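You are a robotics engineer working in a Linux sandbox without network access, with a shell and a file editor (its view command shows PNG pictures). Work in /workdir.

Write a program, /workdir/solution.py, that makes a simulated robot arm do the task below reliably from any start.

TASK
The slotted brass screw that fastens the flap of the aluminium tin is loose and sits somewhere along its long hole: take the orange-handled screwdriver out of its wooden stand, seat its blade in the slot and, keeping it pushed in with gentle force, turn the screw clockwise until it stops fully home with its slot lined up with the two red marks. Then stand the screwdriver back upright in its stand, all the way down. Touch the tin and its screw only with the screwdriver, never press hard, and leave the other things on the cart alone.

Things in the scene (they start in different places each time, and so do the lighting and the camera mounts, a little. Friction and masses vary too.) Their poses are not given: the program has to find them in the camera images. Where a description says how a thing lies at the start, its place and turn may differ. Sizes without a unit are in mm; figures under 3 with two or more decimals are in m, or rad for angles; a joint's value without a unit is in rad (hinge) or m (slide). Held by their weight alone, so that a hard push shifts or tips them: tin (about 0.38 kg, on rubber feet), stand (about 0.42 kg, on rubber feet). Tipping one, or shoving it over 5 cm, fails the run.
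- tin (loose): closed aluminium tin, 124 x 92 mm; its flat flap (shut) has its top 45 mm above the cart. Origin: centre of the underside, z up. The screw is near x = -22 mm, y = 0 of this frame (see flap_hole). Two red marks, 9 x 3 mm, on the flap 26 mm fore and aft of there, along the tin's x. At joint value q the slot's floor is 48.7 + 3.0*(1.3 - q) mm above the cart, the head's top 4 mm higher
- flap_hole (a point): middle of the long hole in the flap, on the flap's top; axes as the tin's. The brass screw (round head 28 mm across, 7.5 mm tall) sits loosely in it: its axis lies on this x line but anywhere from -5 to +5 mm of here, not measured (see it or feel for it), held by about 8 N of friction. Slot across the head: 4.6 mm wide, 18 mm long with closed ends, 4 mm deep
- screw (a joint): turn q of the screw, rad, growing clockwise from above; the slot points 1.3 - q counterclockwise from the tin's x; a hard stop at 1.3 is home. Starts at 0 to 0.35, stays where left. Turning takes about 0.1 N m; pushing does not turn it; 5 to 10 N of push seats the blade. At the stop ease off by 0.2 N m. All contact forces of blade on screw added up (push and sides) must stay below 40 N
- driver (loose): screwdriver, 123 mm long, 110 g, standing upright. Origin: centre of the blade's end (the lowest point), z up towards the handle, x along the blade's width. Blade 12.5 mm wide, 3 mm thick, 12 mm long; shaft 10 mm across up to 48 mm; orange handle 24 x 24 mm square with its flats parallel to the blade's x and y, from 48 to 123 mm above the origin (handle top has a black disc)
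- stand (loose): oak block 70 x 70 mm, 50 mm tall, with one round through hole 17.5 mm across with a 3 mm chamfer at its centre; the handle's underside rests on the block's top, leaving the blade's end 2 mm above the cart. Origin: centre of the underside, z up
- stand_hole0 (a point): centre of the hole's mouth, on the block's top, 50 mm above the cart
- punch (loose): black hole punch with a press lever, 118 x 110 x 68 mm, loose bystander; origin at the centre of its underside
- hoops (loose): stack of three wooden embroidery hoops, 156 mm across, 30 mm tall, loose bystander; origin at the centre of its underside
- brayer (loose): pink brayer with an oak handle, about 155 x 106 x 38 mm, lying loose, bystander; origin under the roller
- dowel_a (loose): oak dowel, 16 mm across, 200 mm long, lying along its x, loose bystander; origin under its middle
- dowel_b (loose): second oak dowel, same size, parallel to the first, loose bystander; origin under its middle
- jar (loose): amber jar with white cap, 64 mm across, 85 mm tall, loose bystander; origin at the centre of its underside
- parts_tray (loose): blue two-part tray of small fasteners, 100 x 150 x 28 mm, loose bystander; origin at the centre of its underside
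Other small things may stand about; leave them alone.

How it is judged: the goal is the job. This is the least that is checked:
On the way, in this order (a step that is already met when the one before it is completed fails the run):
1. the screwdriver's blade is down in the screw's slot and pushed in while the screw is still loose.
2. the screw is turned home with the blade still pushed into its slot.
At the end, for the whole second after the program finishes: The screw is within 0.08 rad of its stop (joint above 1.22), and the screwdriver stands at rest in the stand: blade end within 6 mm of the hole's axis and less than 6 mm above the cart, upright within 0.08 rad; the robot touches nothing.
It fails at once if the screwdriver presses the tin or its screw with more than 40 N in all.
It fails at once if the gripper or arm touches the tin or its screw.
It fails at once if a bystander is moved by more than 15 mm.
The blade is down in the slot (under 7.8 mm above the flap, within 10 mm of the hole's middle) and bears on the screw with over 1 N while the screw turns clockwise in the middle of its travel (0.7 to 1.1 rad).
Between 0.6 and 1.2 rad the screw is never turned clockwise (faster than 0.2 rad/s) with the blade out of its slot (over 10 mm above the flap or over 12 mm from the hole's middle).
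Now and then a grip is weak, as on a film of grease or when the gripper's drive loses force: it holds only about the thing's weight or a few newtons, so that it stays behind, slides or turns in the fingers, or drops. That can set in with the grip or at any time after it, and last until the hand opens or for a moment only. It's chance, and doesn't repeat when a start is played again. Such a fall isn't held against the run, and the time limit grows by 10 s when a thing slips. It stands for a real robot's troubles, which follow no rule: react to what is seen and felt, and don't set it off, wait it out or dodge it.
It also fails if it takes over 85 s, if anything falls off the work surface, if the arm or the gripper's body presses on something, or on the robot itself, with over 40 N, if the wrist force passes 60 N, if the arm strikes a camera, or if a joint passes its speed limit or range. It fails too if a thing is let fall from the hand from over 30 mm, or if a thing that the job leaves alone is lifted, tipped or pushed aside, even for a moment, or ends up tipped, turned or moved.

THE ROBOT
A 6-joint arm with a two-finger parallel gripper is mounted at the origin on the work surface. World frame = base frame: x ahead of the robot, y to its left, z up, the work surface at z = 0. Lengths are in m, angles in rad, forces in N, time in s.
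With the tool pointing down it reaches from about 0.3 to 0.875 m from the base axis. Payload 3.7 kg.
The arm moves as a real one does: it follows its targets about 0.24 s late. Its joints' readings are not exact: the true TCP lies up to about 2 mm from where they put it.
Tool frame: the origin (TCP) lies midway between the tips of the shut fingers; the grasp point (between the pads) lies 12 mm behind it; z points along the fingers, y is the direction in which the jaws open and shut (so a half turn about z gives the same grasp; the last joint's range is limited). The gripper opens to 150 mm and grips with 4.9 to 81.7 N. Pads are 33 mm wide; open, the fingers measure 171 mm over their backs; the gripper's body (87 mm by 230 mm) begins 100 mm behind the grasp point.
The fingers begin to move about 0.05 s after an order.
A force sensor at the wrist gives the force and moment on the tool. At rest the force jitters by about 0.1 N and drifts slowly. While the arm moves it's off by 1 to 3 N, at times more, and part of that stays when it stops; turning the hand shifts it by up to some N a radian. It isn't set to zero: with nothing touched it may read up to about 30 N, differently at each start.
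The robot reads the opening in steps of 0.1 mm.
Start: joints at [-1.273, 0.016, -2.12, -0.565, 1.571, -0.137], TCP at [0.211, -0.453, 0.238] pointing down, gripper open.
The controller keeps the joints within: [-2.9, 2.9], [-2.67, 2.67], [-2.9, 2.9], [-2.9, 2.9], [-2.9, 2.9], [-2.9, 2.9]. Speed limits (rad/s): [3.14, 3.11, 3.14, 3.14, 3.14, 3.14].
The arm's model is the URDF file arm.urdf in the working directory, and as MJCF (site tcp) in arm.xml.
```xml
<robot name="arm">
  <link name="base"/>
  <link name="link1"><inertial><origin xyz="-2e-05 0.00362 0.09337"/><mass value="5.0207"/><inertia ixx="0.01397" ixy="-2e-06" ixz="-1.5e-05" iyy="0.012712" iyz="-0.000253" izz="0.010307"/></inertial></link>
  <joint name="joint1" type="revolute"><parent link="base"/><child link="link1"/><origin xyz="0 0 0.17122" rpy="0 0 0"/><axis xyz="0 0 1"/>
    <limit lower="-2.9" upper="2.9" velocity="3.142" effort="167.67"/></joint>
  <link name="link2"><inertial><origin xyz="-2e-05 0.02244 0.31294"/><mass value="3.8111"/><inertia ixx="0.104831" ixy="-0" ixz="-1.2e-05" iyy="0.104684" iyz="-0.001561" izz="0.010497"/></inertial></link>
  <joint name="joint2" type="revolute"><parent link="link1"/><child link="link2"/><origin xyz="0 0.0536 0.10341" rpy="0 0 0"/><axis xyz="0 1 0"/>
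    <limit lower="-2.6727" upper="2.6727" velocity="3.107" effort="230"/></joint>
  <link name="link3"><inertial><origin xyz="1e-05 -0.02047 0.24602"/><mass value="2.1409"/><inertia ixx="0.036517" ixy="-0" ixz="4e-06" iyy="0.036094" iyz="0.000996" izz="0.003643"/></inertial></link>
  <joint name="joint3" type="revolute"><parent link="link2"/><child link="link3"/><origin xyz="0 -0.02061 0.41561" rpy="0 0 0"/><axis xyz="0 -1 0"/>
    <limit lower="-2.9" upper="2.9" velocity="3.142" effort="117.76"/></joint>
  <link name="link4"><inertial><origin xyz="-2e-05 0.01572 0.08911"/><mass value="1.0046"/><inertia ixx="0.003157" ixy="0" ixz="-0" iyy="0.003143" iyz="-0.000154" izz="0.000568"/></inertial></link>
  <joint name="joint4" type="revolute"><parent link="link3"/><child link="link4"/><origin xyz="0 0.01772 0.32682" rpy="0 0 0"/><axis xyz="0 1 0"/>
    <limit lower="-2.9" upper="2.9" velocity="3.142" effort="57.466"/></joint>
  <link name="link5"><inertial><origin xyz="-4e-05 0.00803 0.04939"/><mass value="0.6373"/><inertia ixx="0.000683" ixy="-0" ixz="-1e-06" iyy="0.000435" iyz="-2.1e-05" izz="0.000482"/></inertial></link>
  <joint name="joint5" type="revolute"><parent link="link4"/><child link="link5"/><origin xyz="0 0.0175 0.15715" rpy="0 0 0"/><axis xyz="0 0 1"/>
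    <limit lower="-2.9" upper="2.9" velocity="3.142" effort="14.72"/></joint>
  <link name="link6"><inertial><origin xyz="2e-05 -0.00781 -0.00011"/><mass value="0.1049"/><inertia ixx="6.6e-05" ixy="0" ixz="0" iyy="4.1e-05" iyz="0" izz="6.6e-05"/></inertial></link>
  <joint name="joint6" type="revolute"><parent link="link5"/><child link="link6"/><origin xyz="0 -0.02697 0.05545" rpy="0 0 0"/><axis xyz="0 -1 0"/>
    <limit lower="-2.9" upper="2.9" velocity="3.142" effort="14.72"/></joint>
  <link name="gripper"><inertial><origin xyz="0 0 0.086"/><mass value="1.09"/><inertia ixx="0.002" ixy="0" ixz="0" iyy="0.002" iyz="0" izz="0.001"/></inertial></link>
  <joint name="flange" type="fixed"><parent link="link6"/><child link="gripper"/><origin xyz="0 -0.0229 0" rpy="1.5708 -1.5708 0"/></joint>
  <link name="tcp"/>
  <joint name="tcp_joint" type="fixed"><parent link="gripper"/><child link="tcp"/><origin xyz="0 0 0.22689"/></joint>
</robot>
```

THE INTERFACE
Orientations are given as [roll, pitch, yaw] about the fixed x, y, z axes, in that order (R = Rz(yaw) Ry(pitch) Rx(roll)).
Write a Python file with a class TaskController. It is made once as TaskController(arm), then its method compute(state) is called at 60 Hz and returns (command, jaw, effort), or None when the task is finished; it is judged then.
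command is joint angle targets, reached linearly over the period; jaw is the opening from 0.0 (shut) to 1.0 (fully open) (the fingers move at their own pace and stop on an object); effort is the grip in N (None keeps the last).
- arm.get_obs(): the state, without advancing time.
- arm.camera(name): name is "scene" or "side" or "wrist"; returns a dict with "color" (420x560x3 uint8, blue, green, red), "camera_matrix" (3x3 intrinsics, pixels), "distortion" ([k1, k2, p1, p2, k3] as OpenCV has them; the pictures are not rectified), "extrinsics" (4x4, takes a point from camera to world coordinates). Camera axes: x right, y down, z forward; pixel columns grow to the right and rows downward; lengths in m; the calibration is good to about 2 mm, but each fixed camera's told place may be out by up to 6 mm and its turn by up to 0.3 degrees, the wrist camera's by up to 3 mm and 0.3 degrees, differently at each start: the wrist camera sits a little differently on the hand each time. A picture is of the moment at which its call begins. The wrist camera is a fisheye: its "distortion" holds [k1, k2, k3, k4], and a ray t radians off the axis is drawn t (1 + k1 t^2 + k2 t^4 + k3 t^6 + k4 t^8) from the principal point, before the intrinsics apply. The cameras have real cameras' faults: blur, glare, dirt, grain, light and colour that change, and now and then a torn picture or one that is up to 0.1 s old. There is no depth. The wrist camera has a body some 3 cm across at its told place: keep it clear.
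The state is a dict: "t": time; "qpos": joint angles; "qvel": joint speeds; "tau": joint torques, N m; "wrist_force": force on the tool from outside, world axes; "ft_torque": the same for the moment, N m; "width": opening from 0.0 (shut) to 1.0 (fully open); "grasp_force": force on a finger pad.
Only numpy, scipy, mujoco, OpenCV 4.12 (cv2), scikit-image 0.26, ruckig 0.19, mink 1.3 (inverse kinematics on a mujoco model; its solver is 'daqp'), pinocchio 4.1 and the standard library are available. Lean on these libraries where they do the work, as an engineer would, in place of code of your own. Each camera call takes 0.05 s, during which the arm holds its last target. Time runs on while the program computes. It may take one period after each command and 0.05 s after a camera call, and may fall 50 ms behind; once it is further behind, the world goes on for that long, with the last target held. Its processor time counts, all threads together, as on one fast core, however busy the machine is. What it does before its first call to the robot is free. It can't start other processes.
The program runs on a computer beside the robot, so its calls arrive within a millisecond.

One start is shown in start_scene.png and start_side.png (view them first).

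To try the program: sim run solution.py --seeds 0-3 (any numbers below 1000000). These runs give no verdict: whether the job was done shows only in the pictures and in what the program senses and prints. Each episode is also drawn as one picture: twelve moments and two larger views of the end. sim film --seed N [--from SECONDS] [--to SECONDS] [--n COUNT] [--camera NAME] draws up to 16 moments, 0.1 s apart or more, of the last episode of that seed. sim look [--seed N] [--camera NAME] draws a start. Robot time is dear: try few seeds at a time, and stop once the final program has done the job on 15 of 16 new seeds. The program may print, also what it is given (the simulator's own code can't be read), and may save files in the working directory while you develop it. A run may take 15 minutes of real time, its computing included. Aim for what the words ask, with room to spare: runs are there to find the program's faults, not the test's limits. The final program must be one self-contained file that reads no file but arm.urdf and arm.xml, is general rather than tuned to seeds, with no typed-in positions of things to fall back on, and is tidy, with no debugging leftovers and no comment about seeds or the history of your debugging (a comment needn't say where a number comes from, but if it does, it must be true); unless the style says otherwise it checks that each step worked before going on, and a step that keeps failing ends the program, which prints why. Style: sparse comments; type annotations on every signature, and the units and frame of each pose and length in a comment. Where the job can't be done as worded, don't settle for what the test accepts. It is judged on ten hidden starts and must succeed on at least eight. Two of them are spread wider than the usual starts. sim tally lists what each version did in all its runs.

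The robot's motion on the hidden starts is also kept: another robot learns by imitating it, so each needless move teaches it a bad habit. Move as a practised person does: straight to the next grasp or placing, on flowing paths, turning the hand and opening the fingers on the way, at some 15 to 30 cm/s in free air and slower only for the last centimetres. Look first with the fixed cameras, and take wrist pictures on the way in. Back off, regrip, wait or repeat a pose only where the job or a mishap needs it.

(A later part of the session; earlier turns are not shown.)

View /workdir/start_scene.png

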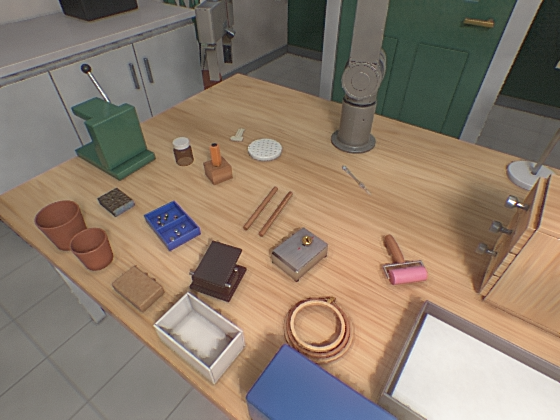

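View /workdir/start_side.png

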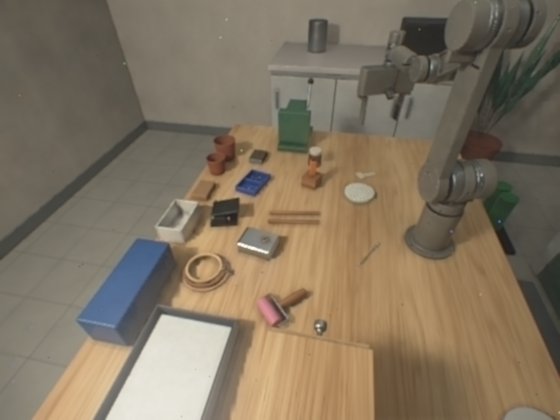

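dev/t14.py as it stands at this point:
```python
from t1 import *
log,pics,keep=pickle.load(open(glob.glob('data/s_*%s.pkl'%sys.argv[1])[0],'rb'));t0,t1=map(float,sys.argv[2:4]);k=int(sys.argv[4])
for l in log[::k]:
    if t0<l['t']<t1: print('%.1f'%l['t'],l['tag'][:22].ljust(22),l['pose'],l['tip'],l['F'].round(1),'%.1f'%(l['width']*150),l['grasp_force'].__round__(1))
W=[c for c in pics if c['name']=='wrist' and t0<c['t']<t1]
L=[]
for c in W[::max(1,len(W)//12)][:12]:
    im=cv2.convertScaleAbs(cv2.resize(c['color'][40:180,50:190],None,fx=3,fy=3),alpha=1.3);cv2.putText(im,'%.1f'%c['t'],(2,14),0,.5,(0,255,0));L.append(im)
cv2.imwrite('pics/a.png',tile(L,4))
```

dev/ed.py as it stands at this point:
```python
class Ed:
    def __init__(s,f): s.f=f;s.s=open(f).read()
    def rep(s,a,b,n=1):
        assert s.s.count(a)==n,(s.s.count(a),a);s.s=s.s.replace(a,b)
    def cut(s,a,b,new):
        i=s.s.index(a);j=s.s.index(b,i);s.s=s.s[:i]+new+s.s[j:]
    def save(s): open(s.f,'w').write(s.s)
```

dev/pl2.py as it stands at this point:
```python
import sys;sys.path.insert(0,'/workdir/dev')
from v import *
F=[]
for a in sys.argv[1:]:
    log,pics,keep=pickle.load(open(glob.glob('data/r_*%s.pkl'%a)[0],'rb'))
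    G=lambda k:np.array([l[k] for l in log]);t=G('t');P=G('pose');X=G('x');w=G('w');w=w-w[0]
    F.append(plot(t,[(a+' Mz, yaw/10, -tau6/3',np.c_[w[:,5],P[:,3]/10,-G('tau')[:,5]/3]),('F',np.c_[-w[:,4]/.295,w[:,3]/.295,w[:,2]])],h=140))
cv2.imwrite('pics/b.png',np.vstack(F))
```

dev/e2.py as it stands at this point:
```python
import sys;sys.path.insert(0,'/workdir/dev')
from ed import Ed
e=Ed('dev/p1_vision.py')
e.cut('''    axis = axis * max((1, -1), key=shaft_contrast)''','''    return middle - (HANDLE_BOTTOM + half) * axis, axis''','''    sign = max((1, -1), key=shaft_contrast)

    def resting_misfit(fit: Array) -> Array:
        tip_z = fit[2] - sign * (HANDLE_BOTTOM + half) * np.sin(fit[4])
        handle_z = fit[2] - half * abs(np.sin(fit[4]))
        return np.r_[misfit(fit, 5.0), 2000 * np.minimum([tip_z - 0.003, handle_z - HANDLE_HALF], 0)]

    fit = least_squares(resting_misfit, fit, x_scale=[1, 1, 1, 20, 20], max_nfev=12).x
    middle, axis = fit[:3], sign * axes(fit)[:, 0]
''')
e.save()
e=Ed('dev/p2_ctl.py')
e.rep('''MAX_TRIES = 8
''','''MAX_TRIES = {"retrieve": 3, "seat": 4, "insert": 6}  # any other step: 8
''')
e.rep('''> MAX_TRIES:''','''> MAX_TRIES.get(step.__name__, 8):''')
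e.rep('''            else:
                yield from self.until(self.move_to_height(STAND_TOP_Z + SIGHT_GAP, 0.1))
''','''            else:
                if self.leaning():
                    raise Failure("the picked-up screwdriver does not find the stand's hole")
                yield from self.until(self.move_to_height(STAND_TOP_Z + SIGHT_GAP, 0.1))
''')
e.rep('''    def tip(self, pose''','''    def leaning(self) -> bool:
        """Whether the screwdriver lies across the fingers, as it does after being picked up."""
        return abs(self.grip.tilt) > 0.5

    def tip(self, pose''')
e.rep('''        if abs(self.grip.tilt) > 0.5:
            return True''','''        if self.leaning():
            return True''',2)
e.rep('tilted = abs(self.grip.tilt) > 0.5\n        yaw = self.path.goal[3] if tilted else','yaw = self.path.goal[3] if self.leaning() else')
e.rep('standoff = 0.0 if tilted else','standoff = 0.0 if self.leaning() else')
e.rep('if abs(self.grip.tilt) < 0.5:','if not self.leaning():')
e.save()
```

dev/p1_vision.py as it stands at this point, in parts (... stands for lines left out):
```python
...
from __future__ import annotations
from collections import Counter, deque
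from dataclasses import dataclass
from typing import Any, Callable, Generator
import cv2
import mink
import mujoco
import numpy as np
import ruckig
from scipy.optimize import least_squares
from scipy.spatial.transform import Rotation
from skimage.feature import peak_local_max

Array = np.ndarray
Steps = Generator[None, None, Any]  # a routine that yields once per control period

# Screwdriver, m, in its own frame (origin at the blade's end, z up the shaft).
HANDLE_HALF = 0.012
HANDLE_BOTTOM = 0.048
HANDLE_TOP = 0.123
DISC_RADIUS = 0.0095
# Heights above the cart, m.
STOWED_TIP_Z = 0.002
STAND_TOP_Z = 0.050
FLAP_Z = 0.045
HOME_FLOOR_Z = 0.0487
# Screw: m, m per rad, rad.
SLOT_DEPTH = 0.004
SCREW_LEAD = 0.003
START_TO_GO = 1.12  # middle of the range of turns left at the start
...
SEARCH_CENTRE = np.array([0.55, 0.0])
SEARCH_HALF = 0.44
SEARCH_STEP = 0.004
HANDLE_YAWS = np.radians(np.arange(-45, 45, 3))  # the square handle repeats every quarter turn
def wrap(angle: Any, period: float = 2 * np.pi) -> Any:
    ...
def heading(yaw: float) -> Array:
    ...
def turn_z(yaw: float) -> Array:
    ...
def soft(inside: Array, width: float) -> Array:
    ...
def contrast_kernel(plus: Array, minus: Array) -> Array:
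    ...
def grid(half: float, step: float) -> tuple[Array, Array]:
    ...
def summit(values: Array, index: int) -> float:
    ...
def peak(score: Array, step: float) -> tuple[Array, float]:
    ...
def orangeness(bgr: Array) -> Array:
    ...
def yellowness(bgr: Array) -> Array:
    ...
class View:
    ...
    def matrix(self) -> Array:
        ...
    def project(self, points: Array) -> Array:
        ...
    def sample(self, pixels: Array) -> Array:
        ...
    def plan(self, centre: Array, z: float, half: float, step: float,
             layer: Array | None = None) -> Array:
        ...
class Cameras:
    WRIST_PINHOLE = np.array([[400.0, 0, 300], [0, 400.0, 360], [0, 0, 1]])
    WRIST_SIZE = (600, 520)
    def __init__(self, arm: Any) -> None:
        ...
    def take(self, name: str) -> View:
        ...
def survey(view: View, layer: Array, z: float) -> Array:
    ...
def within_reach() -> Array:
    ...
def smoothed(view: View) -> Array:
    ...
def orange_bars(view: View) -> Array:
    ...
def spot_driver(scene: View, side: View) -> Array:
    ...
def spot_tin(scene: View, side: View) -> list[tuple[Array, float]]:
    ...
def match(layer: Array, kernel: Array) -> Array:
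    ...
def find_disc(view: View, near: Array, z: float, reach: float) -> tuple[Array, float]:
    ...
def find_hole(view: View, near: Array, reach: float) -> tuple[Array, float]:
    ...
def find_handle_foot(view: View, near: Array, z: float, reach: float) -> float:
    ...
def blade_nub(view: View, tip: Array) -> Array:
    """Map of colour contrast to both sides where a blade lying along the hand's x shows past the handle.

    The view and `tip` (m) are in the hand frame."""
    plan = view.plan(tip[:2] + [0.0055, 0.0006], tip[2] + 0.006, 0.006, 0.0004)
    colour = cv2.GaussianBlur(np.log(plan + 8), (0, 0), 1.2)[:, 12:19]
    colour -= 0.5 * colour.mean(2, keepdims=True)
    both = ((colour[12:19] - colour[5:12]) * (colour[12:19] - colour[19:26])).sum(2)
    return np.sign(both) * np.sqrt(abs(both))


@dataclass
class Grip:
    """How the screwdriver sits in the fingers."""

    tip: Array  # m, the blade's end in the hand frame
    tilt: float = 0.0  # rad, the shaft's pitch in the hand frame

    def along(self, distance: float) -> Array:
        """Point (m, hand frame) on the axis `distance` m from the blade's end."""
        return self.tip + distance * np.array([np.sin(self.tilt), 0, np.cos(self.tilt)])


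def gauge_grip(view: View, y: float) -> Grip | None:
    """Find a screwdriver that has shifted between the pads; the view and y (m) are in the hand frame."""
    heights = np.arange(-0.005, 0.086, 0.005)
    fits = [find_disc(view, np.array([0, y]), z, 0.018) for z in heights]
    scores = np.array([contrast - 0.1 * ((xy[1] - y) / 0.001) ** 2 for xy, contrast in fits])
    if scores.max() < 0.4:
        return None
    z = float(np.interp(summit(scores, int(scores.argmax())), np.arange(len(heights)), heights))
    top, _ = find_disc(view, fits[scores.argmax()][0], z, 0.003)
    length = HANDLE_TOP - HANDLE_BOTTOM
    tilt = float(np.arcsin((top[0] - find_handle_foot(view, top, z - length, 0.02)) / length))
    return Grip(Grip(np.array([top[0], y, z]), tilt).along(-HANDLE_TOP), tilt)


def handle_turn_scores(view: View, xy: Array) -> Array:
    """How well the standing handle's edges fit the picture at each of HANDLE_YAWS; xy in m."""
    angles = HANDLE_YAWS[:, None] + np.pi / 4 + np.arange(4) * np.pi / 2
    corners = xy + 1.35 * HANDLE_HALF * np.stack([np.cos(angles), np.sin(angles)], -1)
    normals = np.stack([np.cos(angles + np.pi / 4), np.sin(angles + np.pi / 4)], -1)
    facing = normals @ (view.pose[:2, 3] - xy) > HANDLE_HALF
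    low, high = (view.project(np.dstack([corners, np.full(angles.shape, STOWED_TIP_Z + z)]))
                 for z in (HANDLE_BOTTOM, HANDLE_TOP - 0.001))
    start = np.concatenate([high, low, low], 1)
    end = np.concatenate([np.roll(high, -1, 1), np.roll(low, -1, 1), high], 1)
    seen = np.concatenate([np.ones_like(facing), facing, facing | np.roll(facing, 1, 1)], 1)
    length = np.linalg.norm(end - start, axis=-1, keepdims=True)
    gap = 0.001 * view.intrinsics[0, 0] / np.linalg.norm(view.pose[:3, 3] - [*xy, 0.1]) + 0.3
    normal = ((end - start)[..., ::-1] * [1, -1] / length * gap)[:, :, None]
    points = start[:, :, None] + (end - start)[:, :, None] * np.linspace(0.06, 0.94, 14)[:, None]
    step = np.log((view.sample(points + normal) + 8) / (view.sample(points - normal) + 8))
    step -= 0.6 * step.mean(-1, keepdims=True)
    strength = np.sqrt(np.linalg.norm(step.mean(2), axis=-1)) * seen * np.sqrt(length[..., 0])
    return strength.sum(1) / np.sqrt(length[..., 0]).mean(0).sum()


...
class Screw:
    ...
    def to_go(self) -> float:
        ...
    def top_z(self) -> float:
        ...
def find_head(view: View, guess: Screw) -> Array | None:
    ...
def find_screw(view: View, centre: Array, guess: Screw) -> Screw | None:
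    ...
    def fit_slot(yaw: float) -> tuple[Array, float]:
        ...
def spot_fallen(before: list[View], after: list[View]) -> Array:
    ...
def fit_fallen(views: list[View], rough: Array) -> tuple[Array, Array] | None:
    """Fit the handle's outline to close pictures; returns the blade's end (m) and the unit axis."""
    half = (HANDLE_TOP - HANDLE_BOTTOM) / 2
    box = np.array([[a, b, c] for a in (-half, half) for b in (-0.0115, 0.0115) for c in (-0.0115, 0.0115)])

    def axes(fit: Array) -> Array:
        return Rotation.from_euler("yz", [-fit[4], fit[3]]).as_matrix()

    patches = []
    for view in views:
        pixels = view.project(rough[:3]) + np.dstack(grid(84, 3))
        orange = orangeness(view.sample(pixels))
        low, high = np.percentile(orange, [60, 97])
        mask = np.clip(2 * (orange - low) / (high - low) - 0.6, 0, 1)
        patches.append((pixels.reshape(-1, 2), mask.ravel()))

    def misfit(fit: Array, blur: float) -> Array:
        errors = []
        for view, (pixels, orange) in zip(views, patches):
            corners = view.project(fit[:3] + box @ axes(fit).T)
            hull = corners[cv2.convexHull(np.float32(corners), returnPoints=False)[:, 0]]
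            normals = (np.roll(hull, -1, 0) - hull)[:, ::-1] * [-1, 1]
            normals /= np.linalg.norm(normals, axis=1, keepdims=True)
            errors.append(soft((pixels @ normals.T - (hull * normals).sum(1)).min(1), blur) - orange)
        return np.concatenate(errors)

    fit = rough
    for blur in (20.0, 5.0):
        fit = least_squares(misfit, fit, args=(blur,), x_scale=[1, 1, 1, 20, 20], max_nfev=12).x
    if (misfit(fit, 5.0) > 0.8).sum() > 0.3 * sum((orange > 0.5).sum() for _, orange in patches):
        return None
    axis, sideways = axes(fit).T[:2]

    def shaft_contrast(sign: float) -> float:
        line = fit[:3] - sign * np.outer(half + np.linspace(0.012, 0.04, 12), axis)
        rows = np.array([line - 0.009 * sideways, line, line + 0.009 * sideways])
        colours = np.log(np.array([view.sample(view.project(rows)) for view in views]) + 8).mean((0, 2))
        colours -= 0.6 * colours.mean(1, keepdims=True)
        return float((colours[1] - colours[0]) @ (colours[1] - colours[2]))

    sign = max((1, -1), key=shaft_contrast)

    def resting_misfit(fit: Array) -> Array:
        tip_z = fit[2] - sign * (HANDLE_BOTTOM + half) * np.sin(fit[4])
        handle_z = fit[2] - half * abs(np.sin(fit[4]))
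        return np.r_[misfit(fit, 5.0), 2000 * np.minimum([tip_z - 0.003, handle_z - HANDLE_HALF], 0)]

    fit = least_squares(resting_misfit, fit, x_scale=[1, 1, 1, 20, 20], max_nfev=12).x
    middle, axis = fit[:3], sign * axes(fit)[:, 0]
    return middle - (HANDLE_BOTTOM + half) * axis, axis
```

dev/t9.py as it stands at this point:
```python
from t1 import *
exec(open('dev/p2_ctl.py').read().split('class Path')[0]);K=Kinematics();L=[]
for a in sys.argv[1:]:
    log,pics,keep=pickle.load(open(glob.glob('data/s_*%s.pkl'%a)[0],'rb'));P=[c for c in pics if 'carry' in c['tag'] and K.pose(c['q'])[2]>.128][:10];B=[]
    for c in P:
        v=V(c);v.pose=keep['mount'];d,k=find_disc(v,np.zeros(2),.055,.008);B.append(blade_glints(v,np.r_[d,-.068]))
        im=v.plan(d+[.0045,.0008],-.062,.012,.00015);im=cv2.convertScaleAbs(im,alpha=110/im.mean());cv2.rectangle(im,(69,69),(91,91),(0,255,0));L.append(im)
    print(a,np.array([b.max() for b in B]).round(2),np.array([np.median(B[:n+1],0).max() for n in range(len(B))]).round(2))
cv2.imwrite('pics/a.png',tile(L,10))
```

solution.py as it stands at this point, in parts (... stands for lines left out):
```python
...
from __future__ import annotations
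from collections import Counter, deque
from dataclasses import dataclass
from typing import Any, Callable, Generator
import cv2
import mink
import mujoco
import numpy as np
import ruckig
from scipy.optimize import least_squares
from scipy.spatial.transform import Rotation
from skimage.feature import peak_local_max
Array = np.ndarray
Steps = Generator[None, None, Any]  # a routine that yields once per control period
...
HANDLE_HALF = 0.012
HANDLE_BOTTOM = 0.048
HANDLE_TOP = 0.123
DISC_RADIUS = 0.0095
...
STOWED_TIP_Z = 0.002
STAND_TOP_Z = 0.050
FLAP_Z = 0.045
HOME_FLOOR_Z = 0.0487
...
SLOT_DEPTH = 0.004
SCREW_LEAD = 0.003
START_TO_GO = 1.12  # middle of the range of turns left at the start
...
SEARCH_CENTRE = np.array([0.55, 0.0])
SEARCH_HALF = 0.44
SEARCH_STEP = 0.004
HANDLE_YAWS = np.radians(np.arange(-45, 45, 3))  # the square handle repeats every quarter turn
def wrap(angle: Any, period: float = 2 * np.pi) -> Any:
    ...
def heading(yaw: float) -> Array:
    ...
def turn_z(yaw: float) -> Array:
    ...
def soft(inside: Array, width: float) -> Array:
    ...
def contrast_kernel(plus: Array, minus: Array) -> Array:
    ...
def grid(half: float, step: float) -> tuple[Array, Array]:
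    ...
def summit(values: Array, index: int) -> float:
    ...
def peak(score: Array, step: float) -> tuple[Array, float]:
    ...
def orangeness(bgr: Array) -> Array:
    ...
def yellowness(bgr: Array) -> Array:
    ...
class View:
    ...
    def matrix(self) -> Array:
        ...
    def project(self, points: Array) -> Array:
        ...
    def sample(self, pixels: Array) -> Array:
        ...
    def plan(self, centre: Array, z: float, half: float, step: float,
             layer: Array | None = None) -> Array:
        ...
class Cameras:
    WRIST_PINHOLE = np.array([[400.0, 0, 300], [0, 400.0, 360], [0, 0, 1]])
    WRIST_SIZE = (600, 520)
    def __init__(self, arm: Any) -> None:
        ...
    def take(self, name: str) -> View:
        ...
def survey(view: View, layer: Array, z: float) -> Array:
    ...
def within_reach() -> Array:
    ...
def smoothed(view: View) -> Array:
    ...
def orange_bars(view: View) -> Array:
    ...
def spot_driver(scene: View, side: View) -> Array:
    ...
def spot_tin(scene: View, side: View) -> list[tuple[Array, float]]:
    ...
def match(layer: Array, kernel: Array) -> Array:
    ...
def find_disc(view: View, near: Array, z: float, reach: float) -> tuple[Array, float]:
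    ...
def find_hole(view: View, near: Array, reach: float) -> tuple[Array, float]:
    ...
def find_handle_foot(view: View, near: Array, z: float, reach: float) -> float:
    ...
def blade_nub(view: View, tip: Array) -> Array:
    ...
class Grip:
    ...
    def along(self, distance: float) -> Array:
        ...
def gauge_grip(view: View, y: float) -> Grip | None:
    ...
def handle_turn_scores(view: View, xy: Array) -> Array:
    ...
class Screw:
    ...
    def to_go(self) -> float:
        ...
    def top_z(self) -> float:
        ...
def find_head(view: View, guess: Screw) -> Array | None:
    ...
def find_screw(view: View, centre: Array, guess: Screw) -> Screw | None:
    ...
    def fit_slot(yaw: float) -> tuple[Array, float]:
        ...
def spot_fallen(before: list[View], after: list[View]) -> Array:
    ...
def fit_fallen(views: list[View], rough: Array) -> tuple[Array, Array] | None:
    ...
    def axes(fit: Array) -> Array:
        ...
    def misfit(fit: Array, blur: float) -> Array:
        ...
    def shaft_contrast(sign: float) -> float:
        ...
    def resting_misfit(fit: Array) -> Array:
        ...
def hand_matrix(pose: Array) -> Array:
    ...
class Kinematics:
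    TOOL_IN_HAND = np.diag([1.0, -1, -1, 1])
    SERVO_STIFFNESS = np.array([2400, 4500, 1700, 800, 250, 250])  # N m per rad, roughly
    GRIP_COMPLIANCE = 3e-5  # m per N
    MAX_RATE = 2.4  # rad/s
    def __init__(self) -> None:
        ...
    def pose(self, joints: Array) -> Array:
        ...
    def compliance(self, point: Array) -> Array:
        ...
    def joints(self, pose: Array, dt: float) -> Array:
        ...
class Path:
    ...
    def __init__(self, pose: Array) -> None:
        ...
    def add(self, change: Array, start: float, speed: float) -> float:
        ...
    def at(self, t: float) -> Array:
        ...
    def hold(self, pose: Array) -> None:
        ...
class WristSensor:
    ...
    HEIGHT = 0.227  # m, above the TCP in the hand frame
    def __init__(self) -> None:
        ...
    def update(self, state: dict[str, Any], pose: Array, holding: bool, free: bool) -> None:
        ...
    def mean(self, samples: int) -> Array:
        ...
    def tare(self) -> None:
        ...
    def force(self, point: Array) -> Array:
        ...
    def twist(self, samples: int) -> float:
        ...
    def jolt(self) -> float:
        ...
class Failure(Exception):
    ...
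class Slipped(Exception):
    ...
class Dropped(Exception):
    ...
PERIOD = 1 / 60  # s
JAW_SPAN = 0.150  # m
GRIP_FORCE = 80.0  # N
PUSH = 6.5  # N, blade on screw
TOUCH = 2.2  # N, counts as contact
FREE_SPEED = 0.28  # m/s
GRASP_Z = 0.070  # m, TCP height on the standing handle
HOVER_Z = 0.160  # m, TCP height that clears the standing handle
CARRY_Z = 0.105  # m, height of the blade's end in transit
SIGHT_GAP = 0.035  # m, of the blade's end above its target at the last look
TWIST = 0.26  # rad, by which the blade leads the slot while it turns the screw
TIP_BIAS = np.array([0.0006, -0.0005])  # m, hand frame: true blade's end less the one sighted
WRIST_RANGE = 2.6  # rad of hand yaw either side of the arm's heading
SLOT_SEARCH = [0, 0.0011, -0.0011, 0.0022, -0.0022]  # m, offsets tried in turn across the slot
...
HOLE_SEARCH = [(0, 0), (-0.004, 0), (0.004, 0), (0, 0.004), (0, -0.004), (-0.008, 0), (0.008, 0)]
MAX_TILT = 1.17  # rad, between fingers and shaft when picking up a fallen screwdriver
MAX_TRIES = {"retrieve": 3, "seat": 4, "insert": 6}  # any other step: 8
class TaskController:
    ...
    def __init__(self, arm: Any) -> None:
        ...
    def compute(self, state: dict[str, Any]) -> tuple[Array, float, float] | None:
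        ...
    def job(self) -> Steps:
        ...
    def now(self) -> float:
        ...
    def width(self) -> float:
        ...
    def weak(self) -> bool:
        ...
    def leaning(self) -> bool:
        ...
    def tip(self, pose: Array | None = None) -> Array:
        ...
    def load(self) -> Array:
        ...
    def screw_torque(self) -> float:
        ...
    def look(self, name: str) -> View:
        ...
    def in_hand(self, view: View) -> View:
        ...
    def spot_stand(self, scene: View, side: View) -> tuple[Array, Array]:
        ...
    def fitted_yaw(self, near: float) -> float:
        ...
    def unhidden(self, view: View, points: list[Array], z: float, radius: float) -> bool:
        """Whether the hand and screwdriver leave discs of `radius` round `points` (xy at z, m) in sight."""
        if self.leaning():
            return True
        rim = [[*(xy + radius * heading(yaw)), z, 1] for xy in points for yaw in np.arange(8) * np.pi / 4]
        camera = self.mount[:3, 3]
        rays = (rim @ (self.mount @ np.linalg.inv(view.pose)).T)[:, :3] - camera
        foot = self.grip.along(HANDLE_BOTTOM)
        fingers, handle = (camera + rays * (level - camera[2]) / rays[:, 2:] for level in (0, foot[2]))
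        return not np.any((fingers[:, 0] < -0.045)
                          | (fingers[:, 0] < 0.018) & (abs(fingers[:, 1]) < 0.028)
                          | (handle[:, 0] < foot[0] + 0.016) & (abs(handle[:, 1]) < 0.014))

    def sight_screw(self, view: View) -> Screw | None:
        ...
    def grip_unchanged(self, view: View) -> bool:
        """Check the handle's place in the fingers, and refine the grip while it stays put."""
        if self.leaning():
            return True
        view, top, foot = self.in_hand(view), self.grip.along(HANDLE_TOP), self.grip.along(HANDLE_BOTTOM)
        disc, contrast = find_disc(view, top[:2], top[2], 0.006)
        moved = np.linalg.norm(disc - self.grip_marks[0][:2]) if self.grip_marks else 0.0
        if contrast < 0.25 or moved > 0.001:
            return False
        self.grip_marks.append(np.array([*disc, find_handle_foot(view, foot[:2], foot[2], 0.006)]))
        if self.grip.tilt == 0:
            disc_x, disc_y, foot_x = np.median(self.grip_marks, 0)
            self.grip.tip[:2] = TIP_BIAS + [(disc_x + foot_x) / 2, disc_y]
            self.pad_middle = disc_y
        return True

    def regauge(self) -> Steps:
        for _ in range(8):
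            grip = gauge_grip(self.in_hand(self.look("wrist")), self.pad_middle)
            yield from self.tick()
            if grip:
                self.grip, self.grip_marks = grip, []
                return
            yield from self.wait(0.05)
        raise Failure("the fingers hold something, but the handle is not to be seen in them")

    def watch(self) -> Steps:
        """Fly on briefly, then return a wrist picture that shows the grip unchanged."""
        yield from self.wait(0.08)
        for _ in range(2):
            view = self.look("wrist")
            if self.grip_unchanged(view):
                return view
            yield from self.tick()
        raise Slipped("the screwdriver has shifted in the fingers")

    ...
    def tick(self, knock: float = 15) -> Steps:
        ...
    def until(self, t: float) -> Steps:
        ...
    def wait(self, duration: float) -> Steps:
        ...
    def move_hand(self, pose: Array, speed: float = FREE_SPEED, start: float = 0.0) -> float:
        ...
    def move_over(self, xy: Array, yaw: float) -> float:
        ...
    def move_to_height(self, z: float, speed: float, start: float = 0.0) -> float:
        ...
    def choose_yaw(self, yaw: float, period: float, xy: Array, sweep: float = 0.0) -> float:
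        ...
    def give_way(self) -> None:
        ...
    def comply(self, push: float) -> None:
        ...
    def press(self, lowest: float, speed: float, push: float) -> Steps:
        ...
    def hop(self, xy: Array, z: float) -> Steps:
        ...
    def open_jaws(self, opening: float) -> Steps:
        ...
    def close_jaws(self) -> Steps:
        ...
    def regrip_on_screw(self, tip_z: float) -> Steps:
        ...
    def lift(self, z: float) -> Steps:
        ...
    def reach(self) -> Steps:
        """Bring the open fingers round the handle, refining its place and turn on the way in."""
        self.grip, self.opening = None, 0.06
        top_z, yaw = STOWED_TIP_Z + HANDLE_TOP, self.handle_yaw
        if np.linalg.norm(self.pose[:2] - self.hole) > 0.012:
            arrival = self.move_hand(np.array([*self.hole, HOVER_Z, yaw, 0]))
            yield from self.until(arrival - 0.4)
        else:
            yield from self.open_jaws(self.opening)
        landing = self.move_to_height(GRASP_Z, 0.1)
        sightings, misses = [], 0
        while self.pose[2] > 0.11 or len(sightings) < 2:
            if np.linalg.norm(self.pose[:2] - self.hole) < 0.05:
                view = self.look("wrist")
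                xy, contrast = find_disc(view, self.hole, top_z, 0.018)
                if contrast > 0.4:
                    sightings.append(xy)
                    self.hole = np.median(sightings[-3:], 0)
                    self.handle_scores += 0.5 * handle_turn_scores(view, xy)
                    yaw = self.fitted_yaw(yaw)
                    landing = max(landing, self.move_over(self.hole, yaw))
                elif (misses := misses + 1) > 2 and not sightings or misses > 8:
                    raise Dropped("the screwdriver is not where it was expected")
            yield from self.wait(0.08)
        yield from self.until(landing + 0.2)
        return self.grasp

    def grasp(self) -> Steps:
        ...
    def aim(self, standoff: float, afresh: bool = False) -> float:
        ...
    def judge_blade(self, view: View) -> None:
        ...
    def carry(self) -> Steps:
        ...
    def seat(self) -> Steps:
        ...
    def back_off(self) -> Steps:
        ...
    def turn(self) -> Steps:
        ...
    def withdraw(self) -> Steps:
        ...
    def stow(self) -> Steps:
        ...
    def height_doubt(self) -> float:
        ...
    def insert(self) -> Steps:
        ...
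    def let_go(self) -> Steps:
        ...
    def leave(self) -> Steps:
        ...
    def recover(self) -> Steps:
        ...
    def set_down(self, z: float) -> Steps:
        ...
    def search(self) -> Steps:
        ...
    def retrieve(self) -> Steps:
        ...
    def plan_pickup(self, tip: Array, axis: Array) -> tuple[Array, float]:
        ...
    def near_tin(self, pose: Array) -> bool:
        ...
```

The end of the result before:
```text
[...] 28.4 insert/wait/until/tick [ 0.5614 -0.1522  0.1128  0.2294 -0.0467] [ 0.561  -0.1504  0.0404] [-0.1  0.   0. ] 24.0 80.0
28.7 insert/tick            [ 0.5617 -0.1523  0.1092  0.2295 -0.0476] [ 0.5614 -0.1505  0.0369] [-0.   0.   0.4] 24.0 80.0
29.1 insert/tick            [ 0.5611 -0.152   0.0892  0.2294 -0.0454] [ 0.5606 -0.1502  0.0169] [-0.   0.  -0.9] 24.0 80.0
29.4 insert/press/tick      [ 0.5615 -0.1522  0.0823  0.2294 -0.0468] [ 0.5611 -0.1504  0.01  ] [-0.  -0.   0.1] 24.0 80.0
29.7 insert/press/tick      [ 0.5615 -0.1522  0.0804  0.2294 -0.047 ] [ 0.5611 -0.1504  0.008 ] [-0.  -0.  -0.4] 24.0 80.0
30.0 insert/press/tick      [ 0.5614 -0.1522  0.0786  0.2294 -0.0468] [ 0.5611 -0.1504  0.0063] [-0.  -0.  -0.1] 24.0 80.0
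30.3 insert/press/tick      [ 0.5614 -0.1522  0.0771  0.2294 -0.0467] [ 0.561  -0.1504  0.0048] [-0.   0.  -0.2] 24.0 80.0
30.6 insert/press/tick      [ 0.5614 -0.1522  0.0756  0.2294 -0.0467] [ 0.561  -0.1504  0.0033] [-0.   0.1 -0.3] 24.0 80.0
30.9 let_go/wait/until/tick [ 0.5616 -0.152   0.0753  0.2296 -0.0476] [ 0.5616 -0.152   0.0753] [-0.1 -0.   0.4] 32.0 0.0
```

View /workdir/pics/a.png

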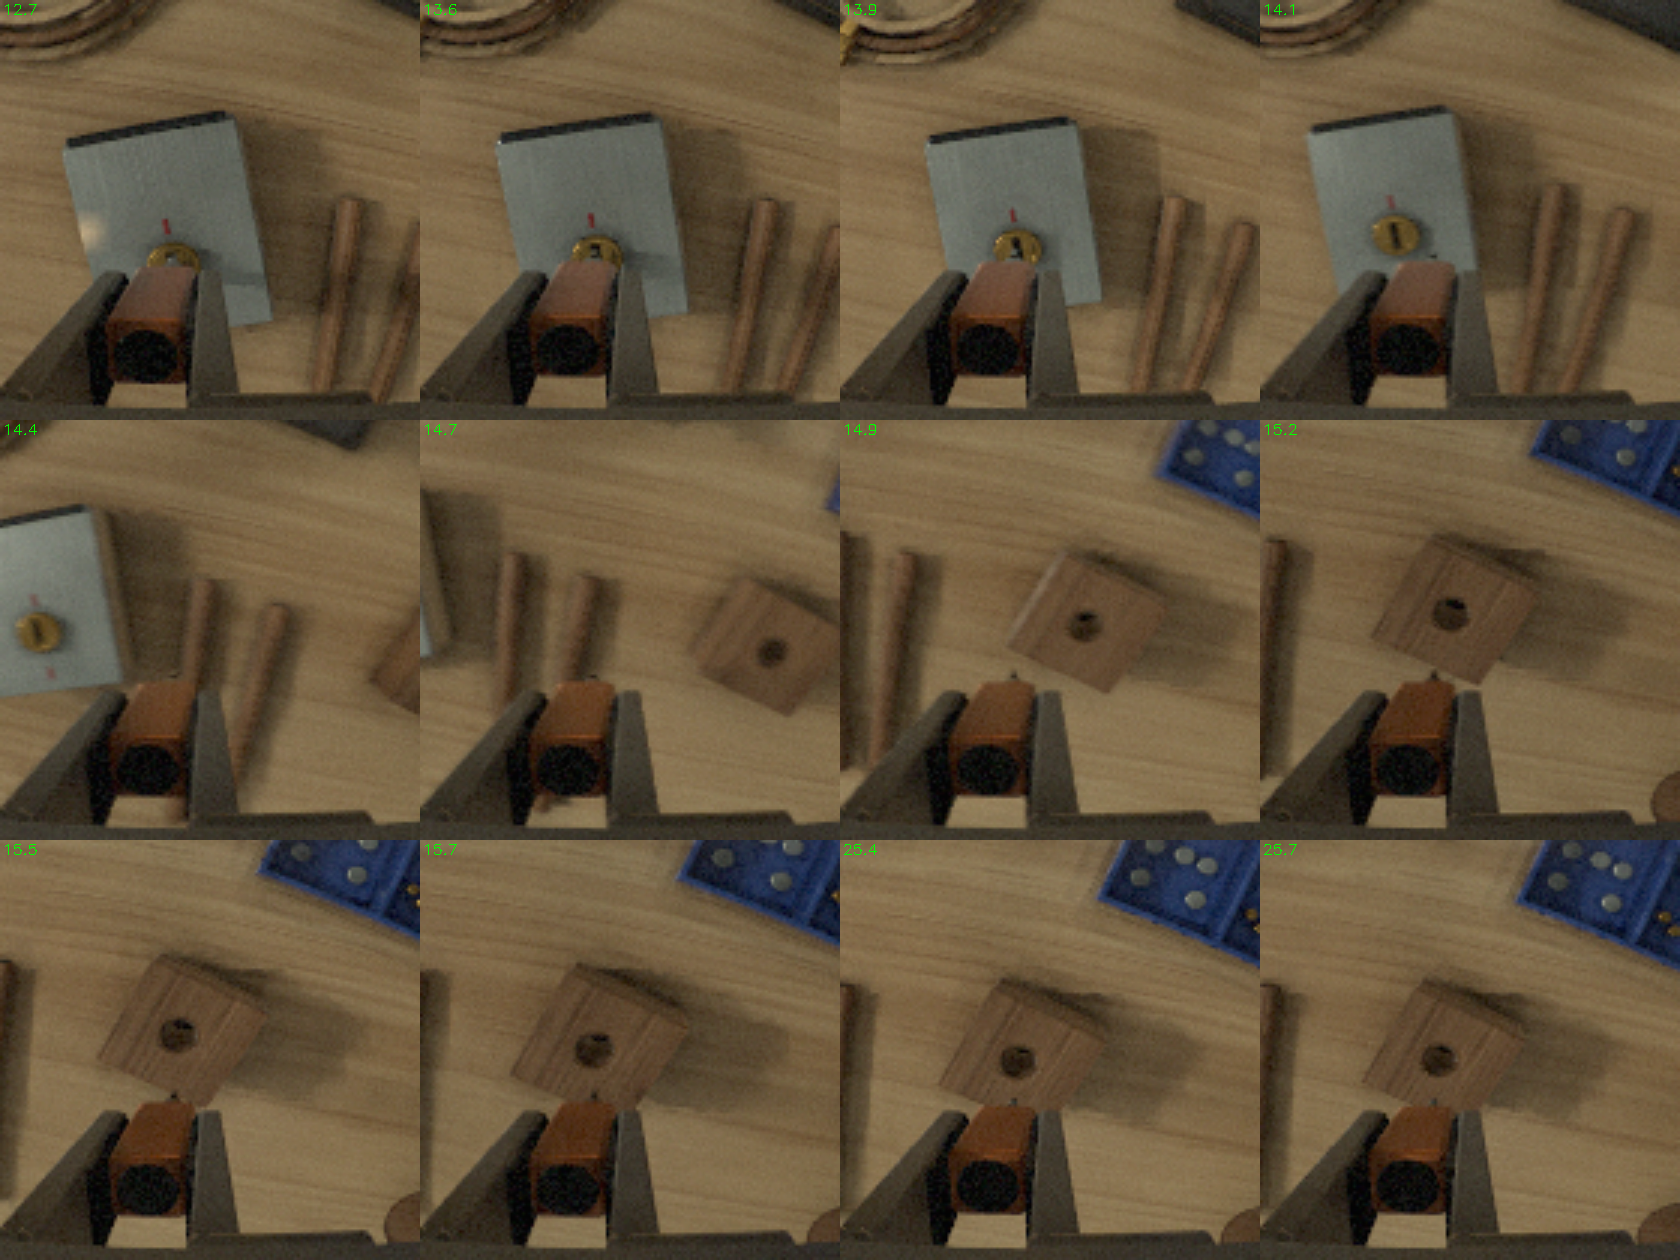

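```bash
cd /workdir; python3 dev/t14.py 1166 5.3 9 8
```

View /workdir/pics/a.png

```text
5.5 grasp/lift/watch/wait/ [ 0.4328 -0.2405  0.0849  0.4196  0.0012] [ 0.4331 -0.24    0.0172] [ 0.1 -0.1 -0.2] 23.7 80.0
5.7 carry/watch/wait/until [ 0.4335 -0.2412  0.1081  0.4196 -0.0001] [ 0.434  -0.2406  0.0404] [ 0.1 -0.1  0.3] 23.7 80.0
5.9 carry/watch/wait/until [ 0.4339 -0.2411  0.1415  0.4203 -0.0007] [ 0.4344 -0.2405  0.0738] [ 0.  -0.1  0.3] 23.7 80.0
6.1 carry/watch/wait/until [ 0.4368 -0.2334  0.1623  0.4371 -0.0019] [ 0.4374 -0.2328  0.0946] [-0.1 -0.5  0.7] 23.7 80.0
6.3 carry/watch/wait/until [ 0.4488 -0.198   0.1713  0.512  -0.0012] [ 0.4492 -0.1973  0.1036] [ 0.1 -0.2  1.2] 23.7 80.0
6.6 carry/watch/wait/until [ 0.467  -0.1425  0.1726  0.6303 -0.0005] [ 0.4672 -0.1418  0.105 ] [ 0.  -0.1 -0.5] 23.7 80.0
6.8 carry/watch/wait/until [ 0.4823 -0.0951  0.1735  0.7309 -0.001 ] [ 0.4826 -0.0943  0.1059] [ 0.1 -0.1 -1.1] 23.7 80.0
7.0 carry/watch/wait/until [ 0.5026 -0.0332  0.1737  0.8621 -0.001 ] [ 0.5028 -0.0324  0.106 ] [ 0.2  0.2 -0.7] 23.7 80.0
7.2 carry/watch/wait/until [ 0.5184  0.0151  0.1738  0.9641 -0.0009] [0.5185 0.0159 0.1061] [-0.  -0.1 -1.7] 23.7 80.0
7.5 recover/wait/until/tic [ 0.5429  0.0899  0.1739  1.1228 -0.0009] [0.5428 0.0907 0.1062] [ 0.1  0.2 -0. ] 23.7 80.0
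7.6 recover/wait/until/tic [ 0.5531  0.1216  0.1729  1.1895 -0.0012] [0.553  0.1224 0.1053] [0.2 0.4 0.1] 23.7 80.0
7.8 stow/watch/wait/until/ [ 0.5592  0.144   0.1704  1.2358 -0.0003] [0.5585 0.1447 0.0974] [0.  0.3 0. ] 23.7 80.0
8.0 stow/watch/wait/until/ [ 0.561   0.1494  0.1699  1.2475 -0.0002] [0.5603 0.1501 0.0969] [0.1 0.2 0.8] 23.7 80.0
8.2 stow/watch/wait/until/ [0.5601 0.1465 0.1724 1.2537 0.0003] [0.5593 0.1472 0.0994] [0.1 0.2 0.3] 23.7 80.0
8.4 stow/watch/wait/until/ [0.5536 0.1264 0.1765 1.254  0.0001] [0.5529 0.1271 0.1035] [ 0.1  0.4 -0.3] 23.7 80.0
8.6 stow/watch/wait/until/ [0.5379 0.0766 0.1776 1.2532 0.0014] [0.5371 0.0772 0.1046] [ 0.  -0.  -0.2] 23.7 80.0
8.8 stow/watch/wait/until/ [0.5189 0.0167 0.1779 1.2531 0.0018] [0.5181 0.0173 0.1049] [0.1 0.1 0.8] 24.0 80.0
```

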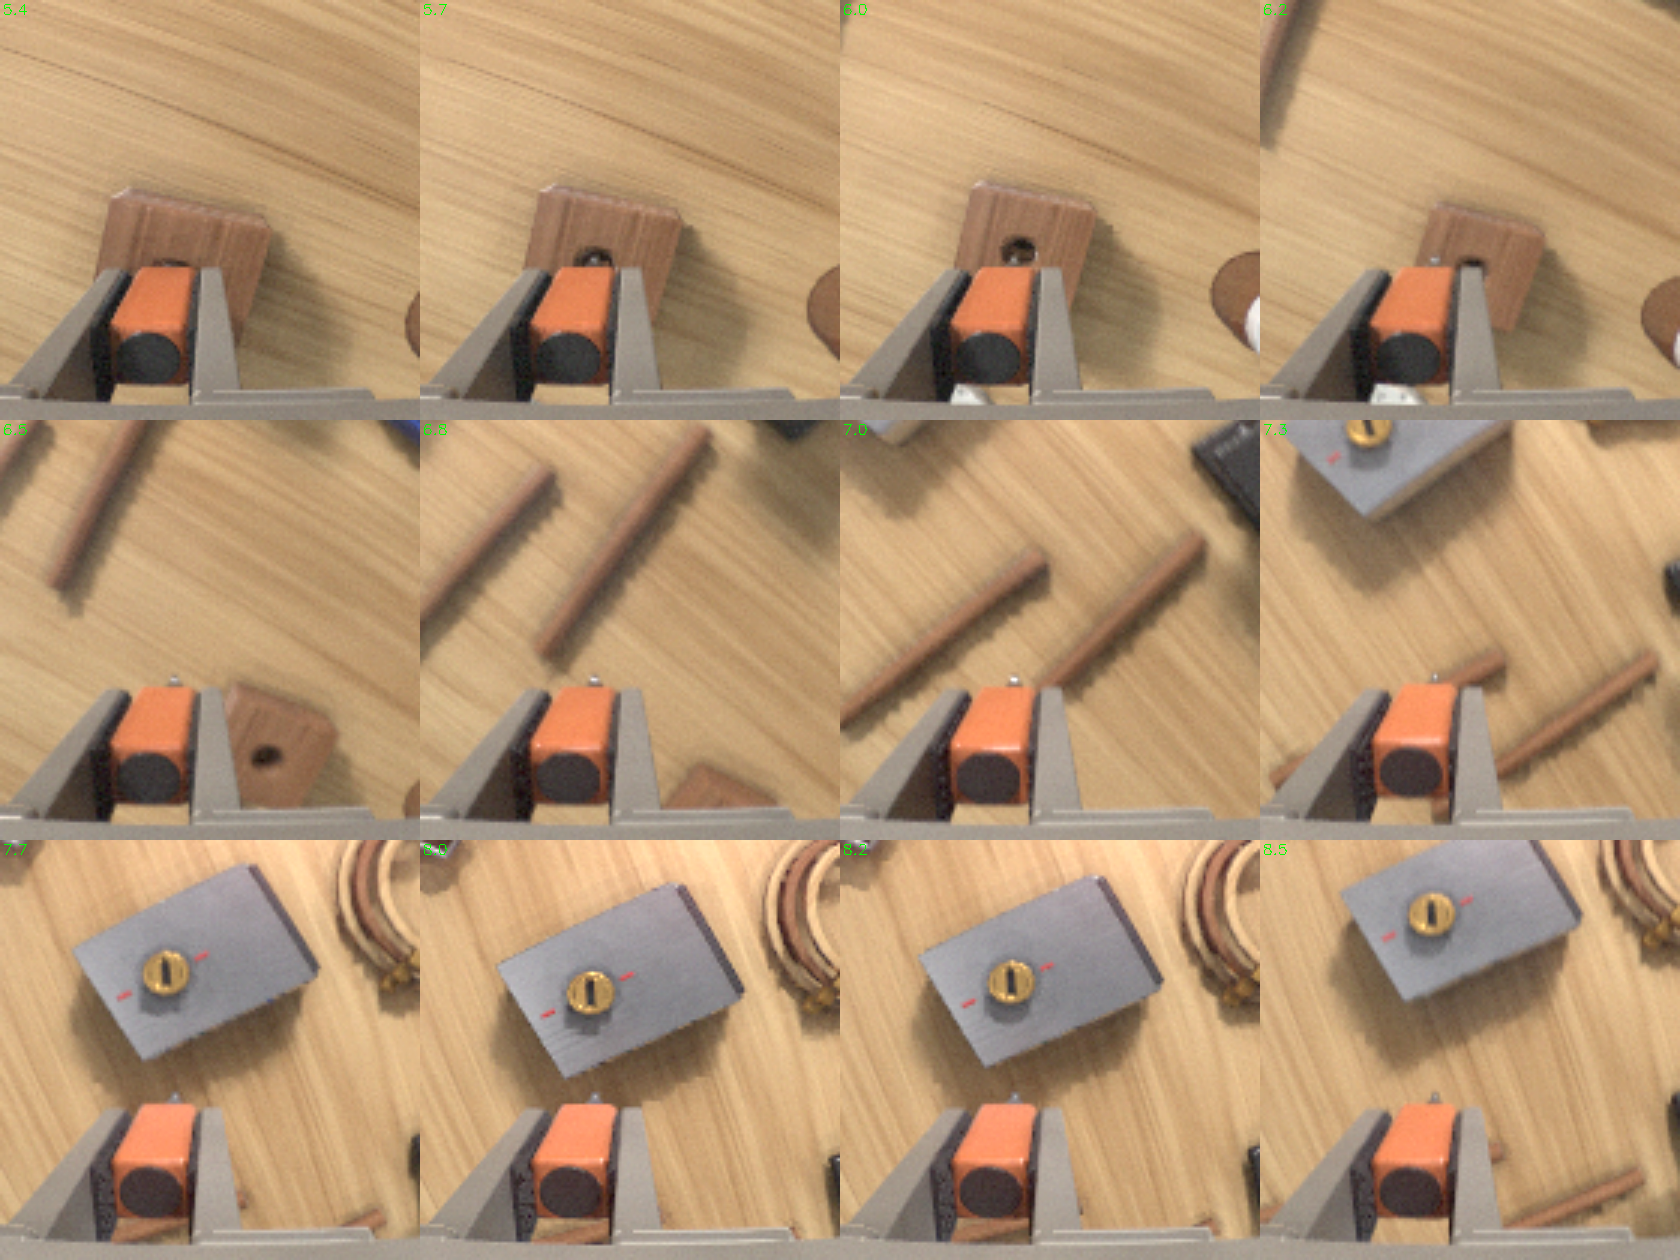

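```bash
cd /workdir; cat > dev/e3.py <<'E'
import sys;sys.path.insert(0,'/workdir/dev')
from ed import Ed
e=Ed('dev/p1_vision.py')
e.cut('''    length = HANDLE_TOP - HANDLE_BOTTOM
    tilt''','''

def handle_turn_scores''','''    foot_x = find_handle_foot(view, top, z - HANDLE_LENGTH, 0.02)
    return Grip.through(np.array([top[0], y, z]), foot_x)
''')
e.rep('''    tilt: float = 0.0  # rad, the shaft's pitch in the hand frame

''','''    tilt: float = 0.0  # rad, the shaft's pitch in the hand frame

    @staticmethod
    def through(top: Array, foot_x: float) -> Grip:
        """From the handle's top (m, hand frame) and the x of its lower end."""
        tilt = float(np.arcsin(np.clip((top[0] - foot_x) / HANDLE_LENGTH, -1, 1)))
        return Grip(Grip(top, tilt).along(-HANDLE_TOP), tilt)

''')
e.rep('''HANDLE_TOP = 0.123
''','''HANDLE_TOP = 0.123
HANDLE_LENGTH = HANDLE_TOP - HANDLE_BOTTOM
''')
e.rep('half = (HANDLE_TOP - HANDLE_BOTTOM) / 2','half = HANDLE_LENGTH / 2')
e.save()
e=Ed('dev/p2_ctl.py')
e.cut('''        self.grip_marks.append(np.array([*disc''','''        return True

    def regauge''','''        shifted = self.grip.tilt != 0
        foot_x = find_handle_foot(view, (top if shifted else foot)[:2], foot[2], 0.02 if shifted else 0.006)
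        self.grip_marks.append(np.array([*disc, foot_x]))
        disc_x, disc_y, foot_x = np.median(self.grip_marks, 0)
        if shifted:
            self.grip = Grip.through(np.array([disc_x, *top[1:]]), foot_x)
        else:
            self.grip.tip[:2] = TIP_BIAS + [(disc_x + foot_x) / 2, disc_y]
            self.pad_middle = disc_y
''')
e.rep('''            grip = gauge_grip(self.in_hand(self.look("wrist")), self.pad_middle)
''','''            view = self.look("wrist")
            if self.grip_marks and self.grip_unchanged(view):
                return
            grip = gauge_grip(self.in_hand(view), self.pad_middle)
''')
e.save()
E
python3 dev/e3.py; cat dev/p1_vision.py dev/p2_ctl.py | awk 'length>110{print FILENAME": "FNR": "length}'; python3 -m pyflakes --version
```

```text
-: 210: 112
-: 627: 112
-: 733: 112
-: 980: 112
-: 1074: 111
-: 1167: 117
4.1.0 Python 3.13.15 on Linux
```

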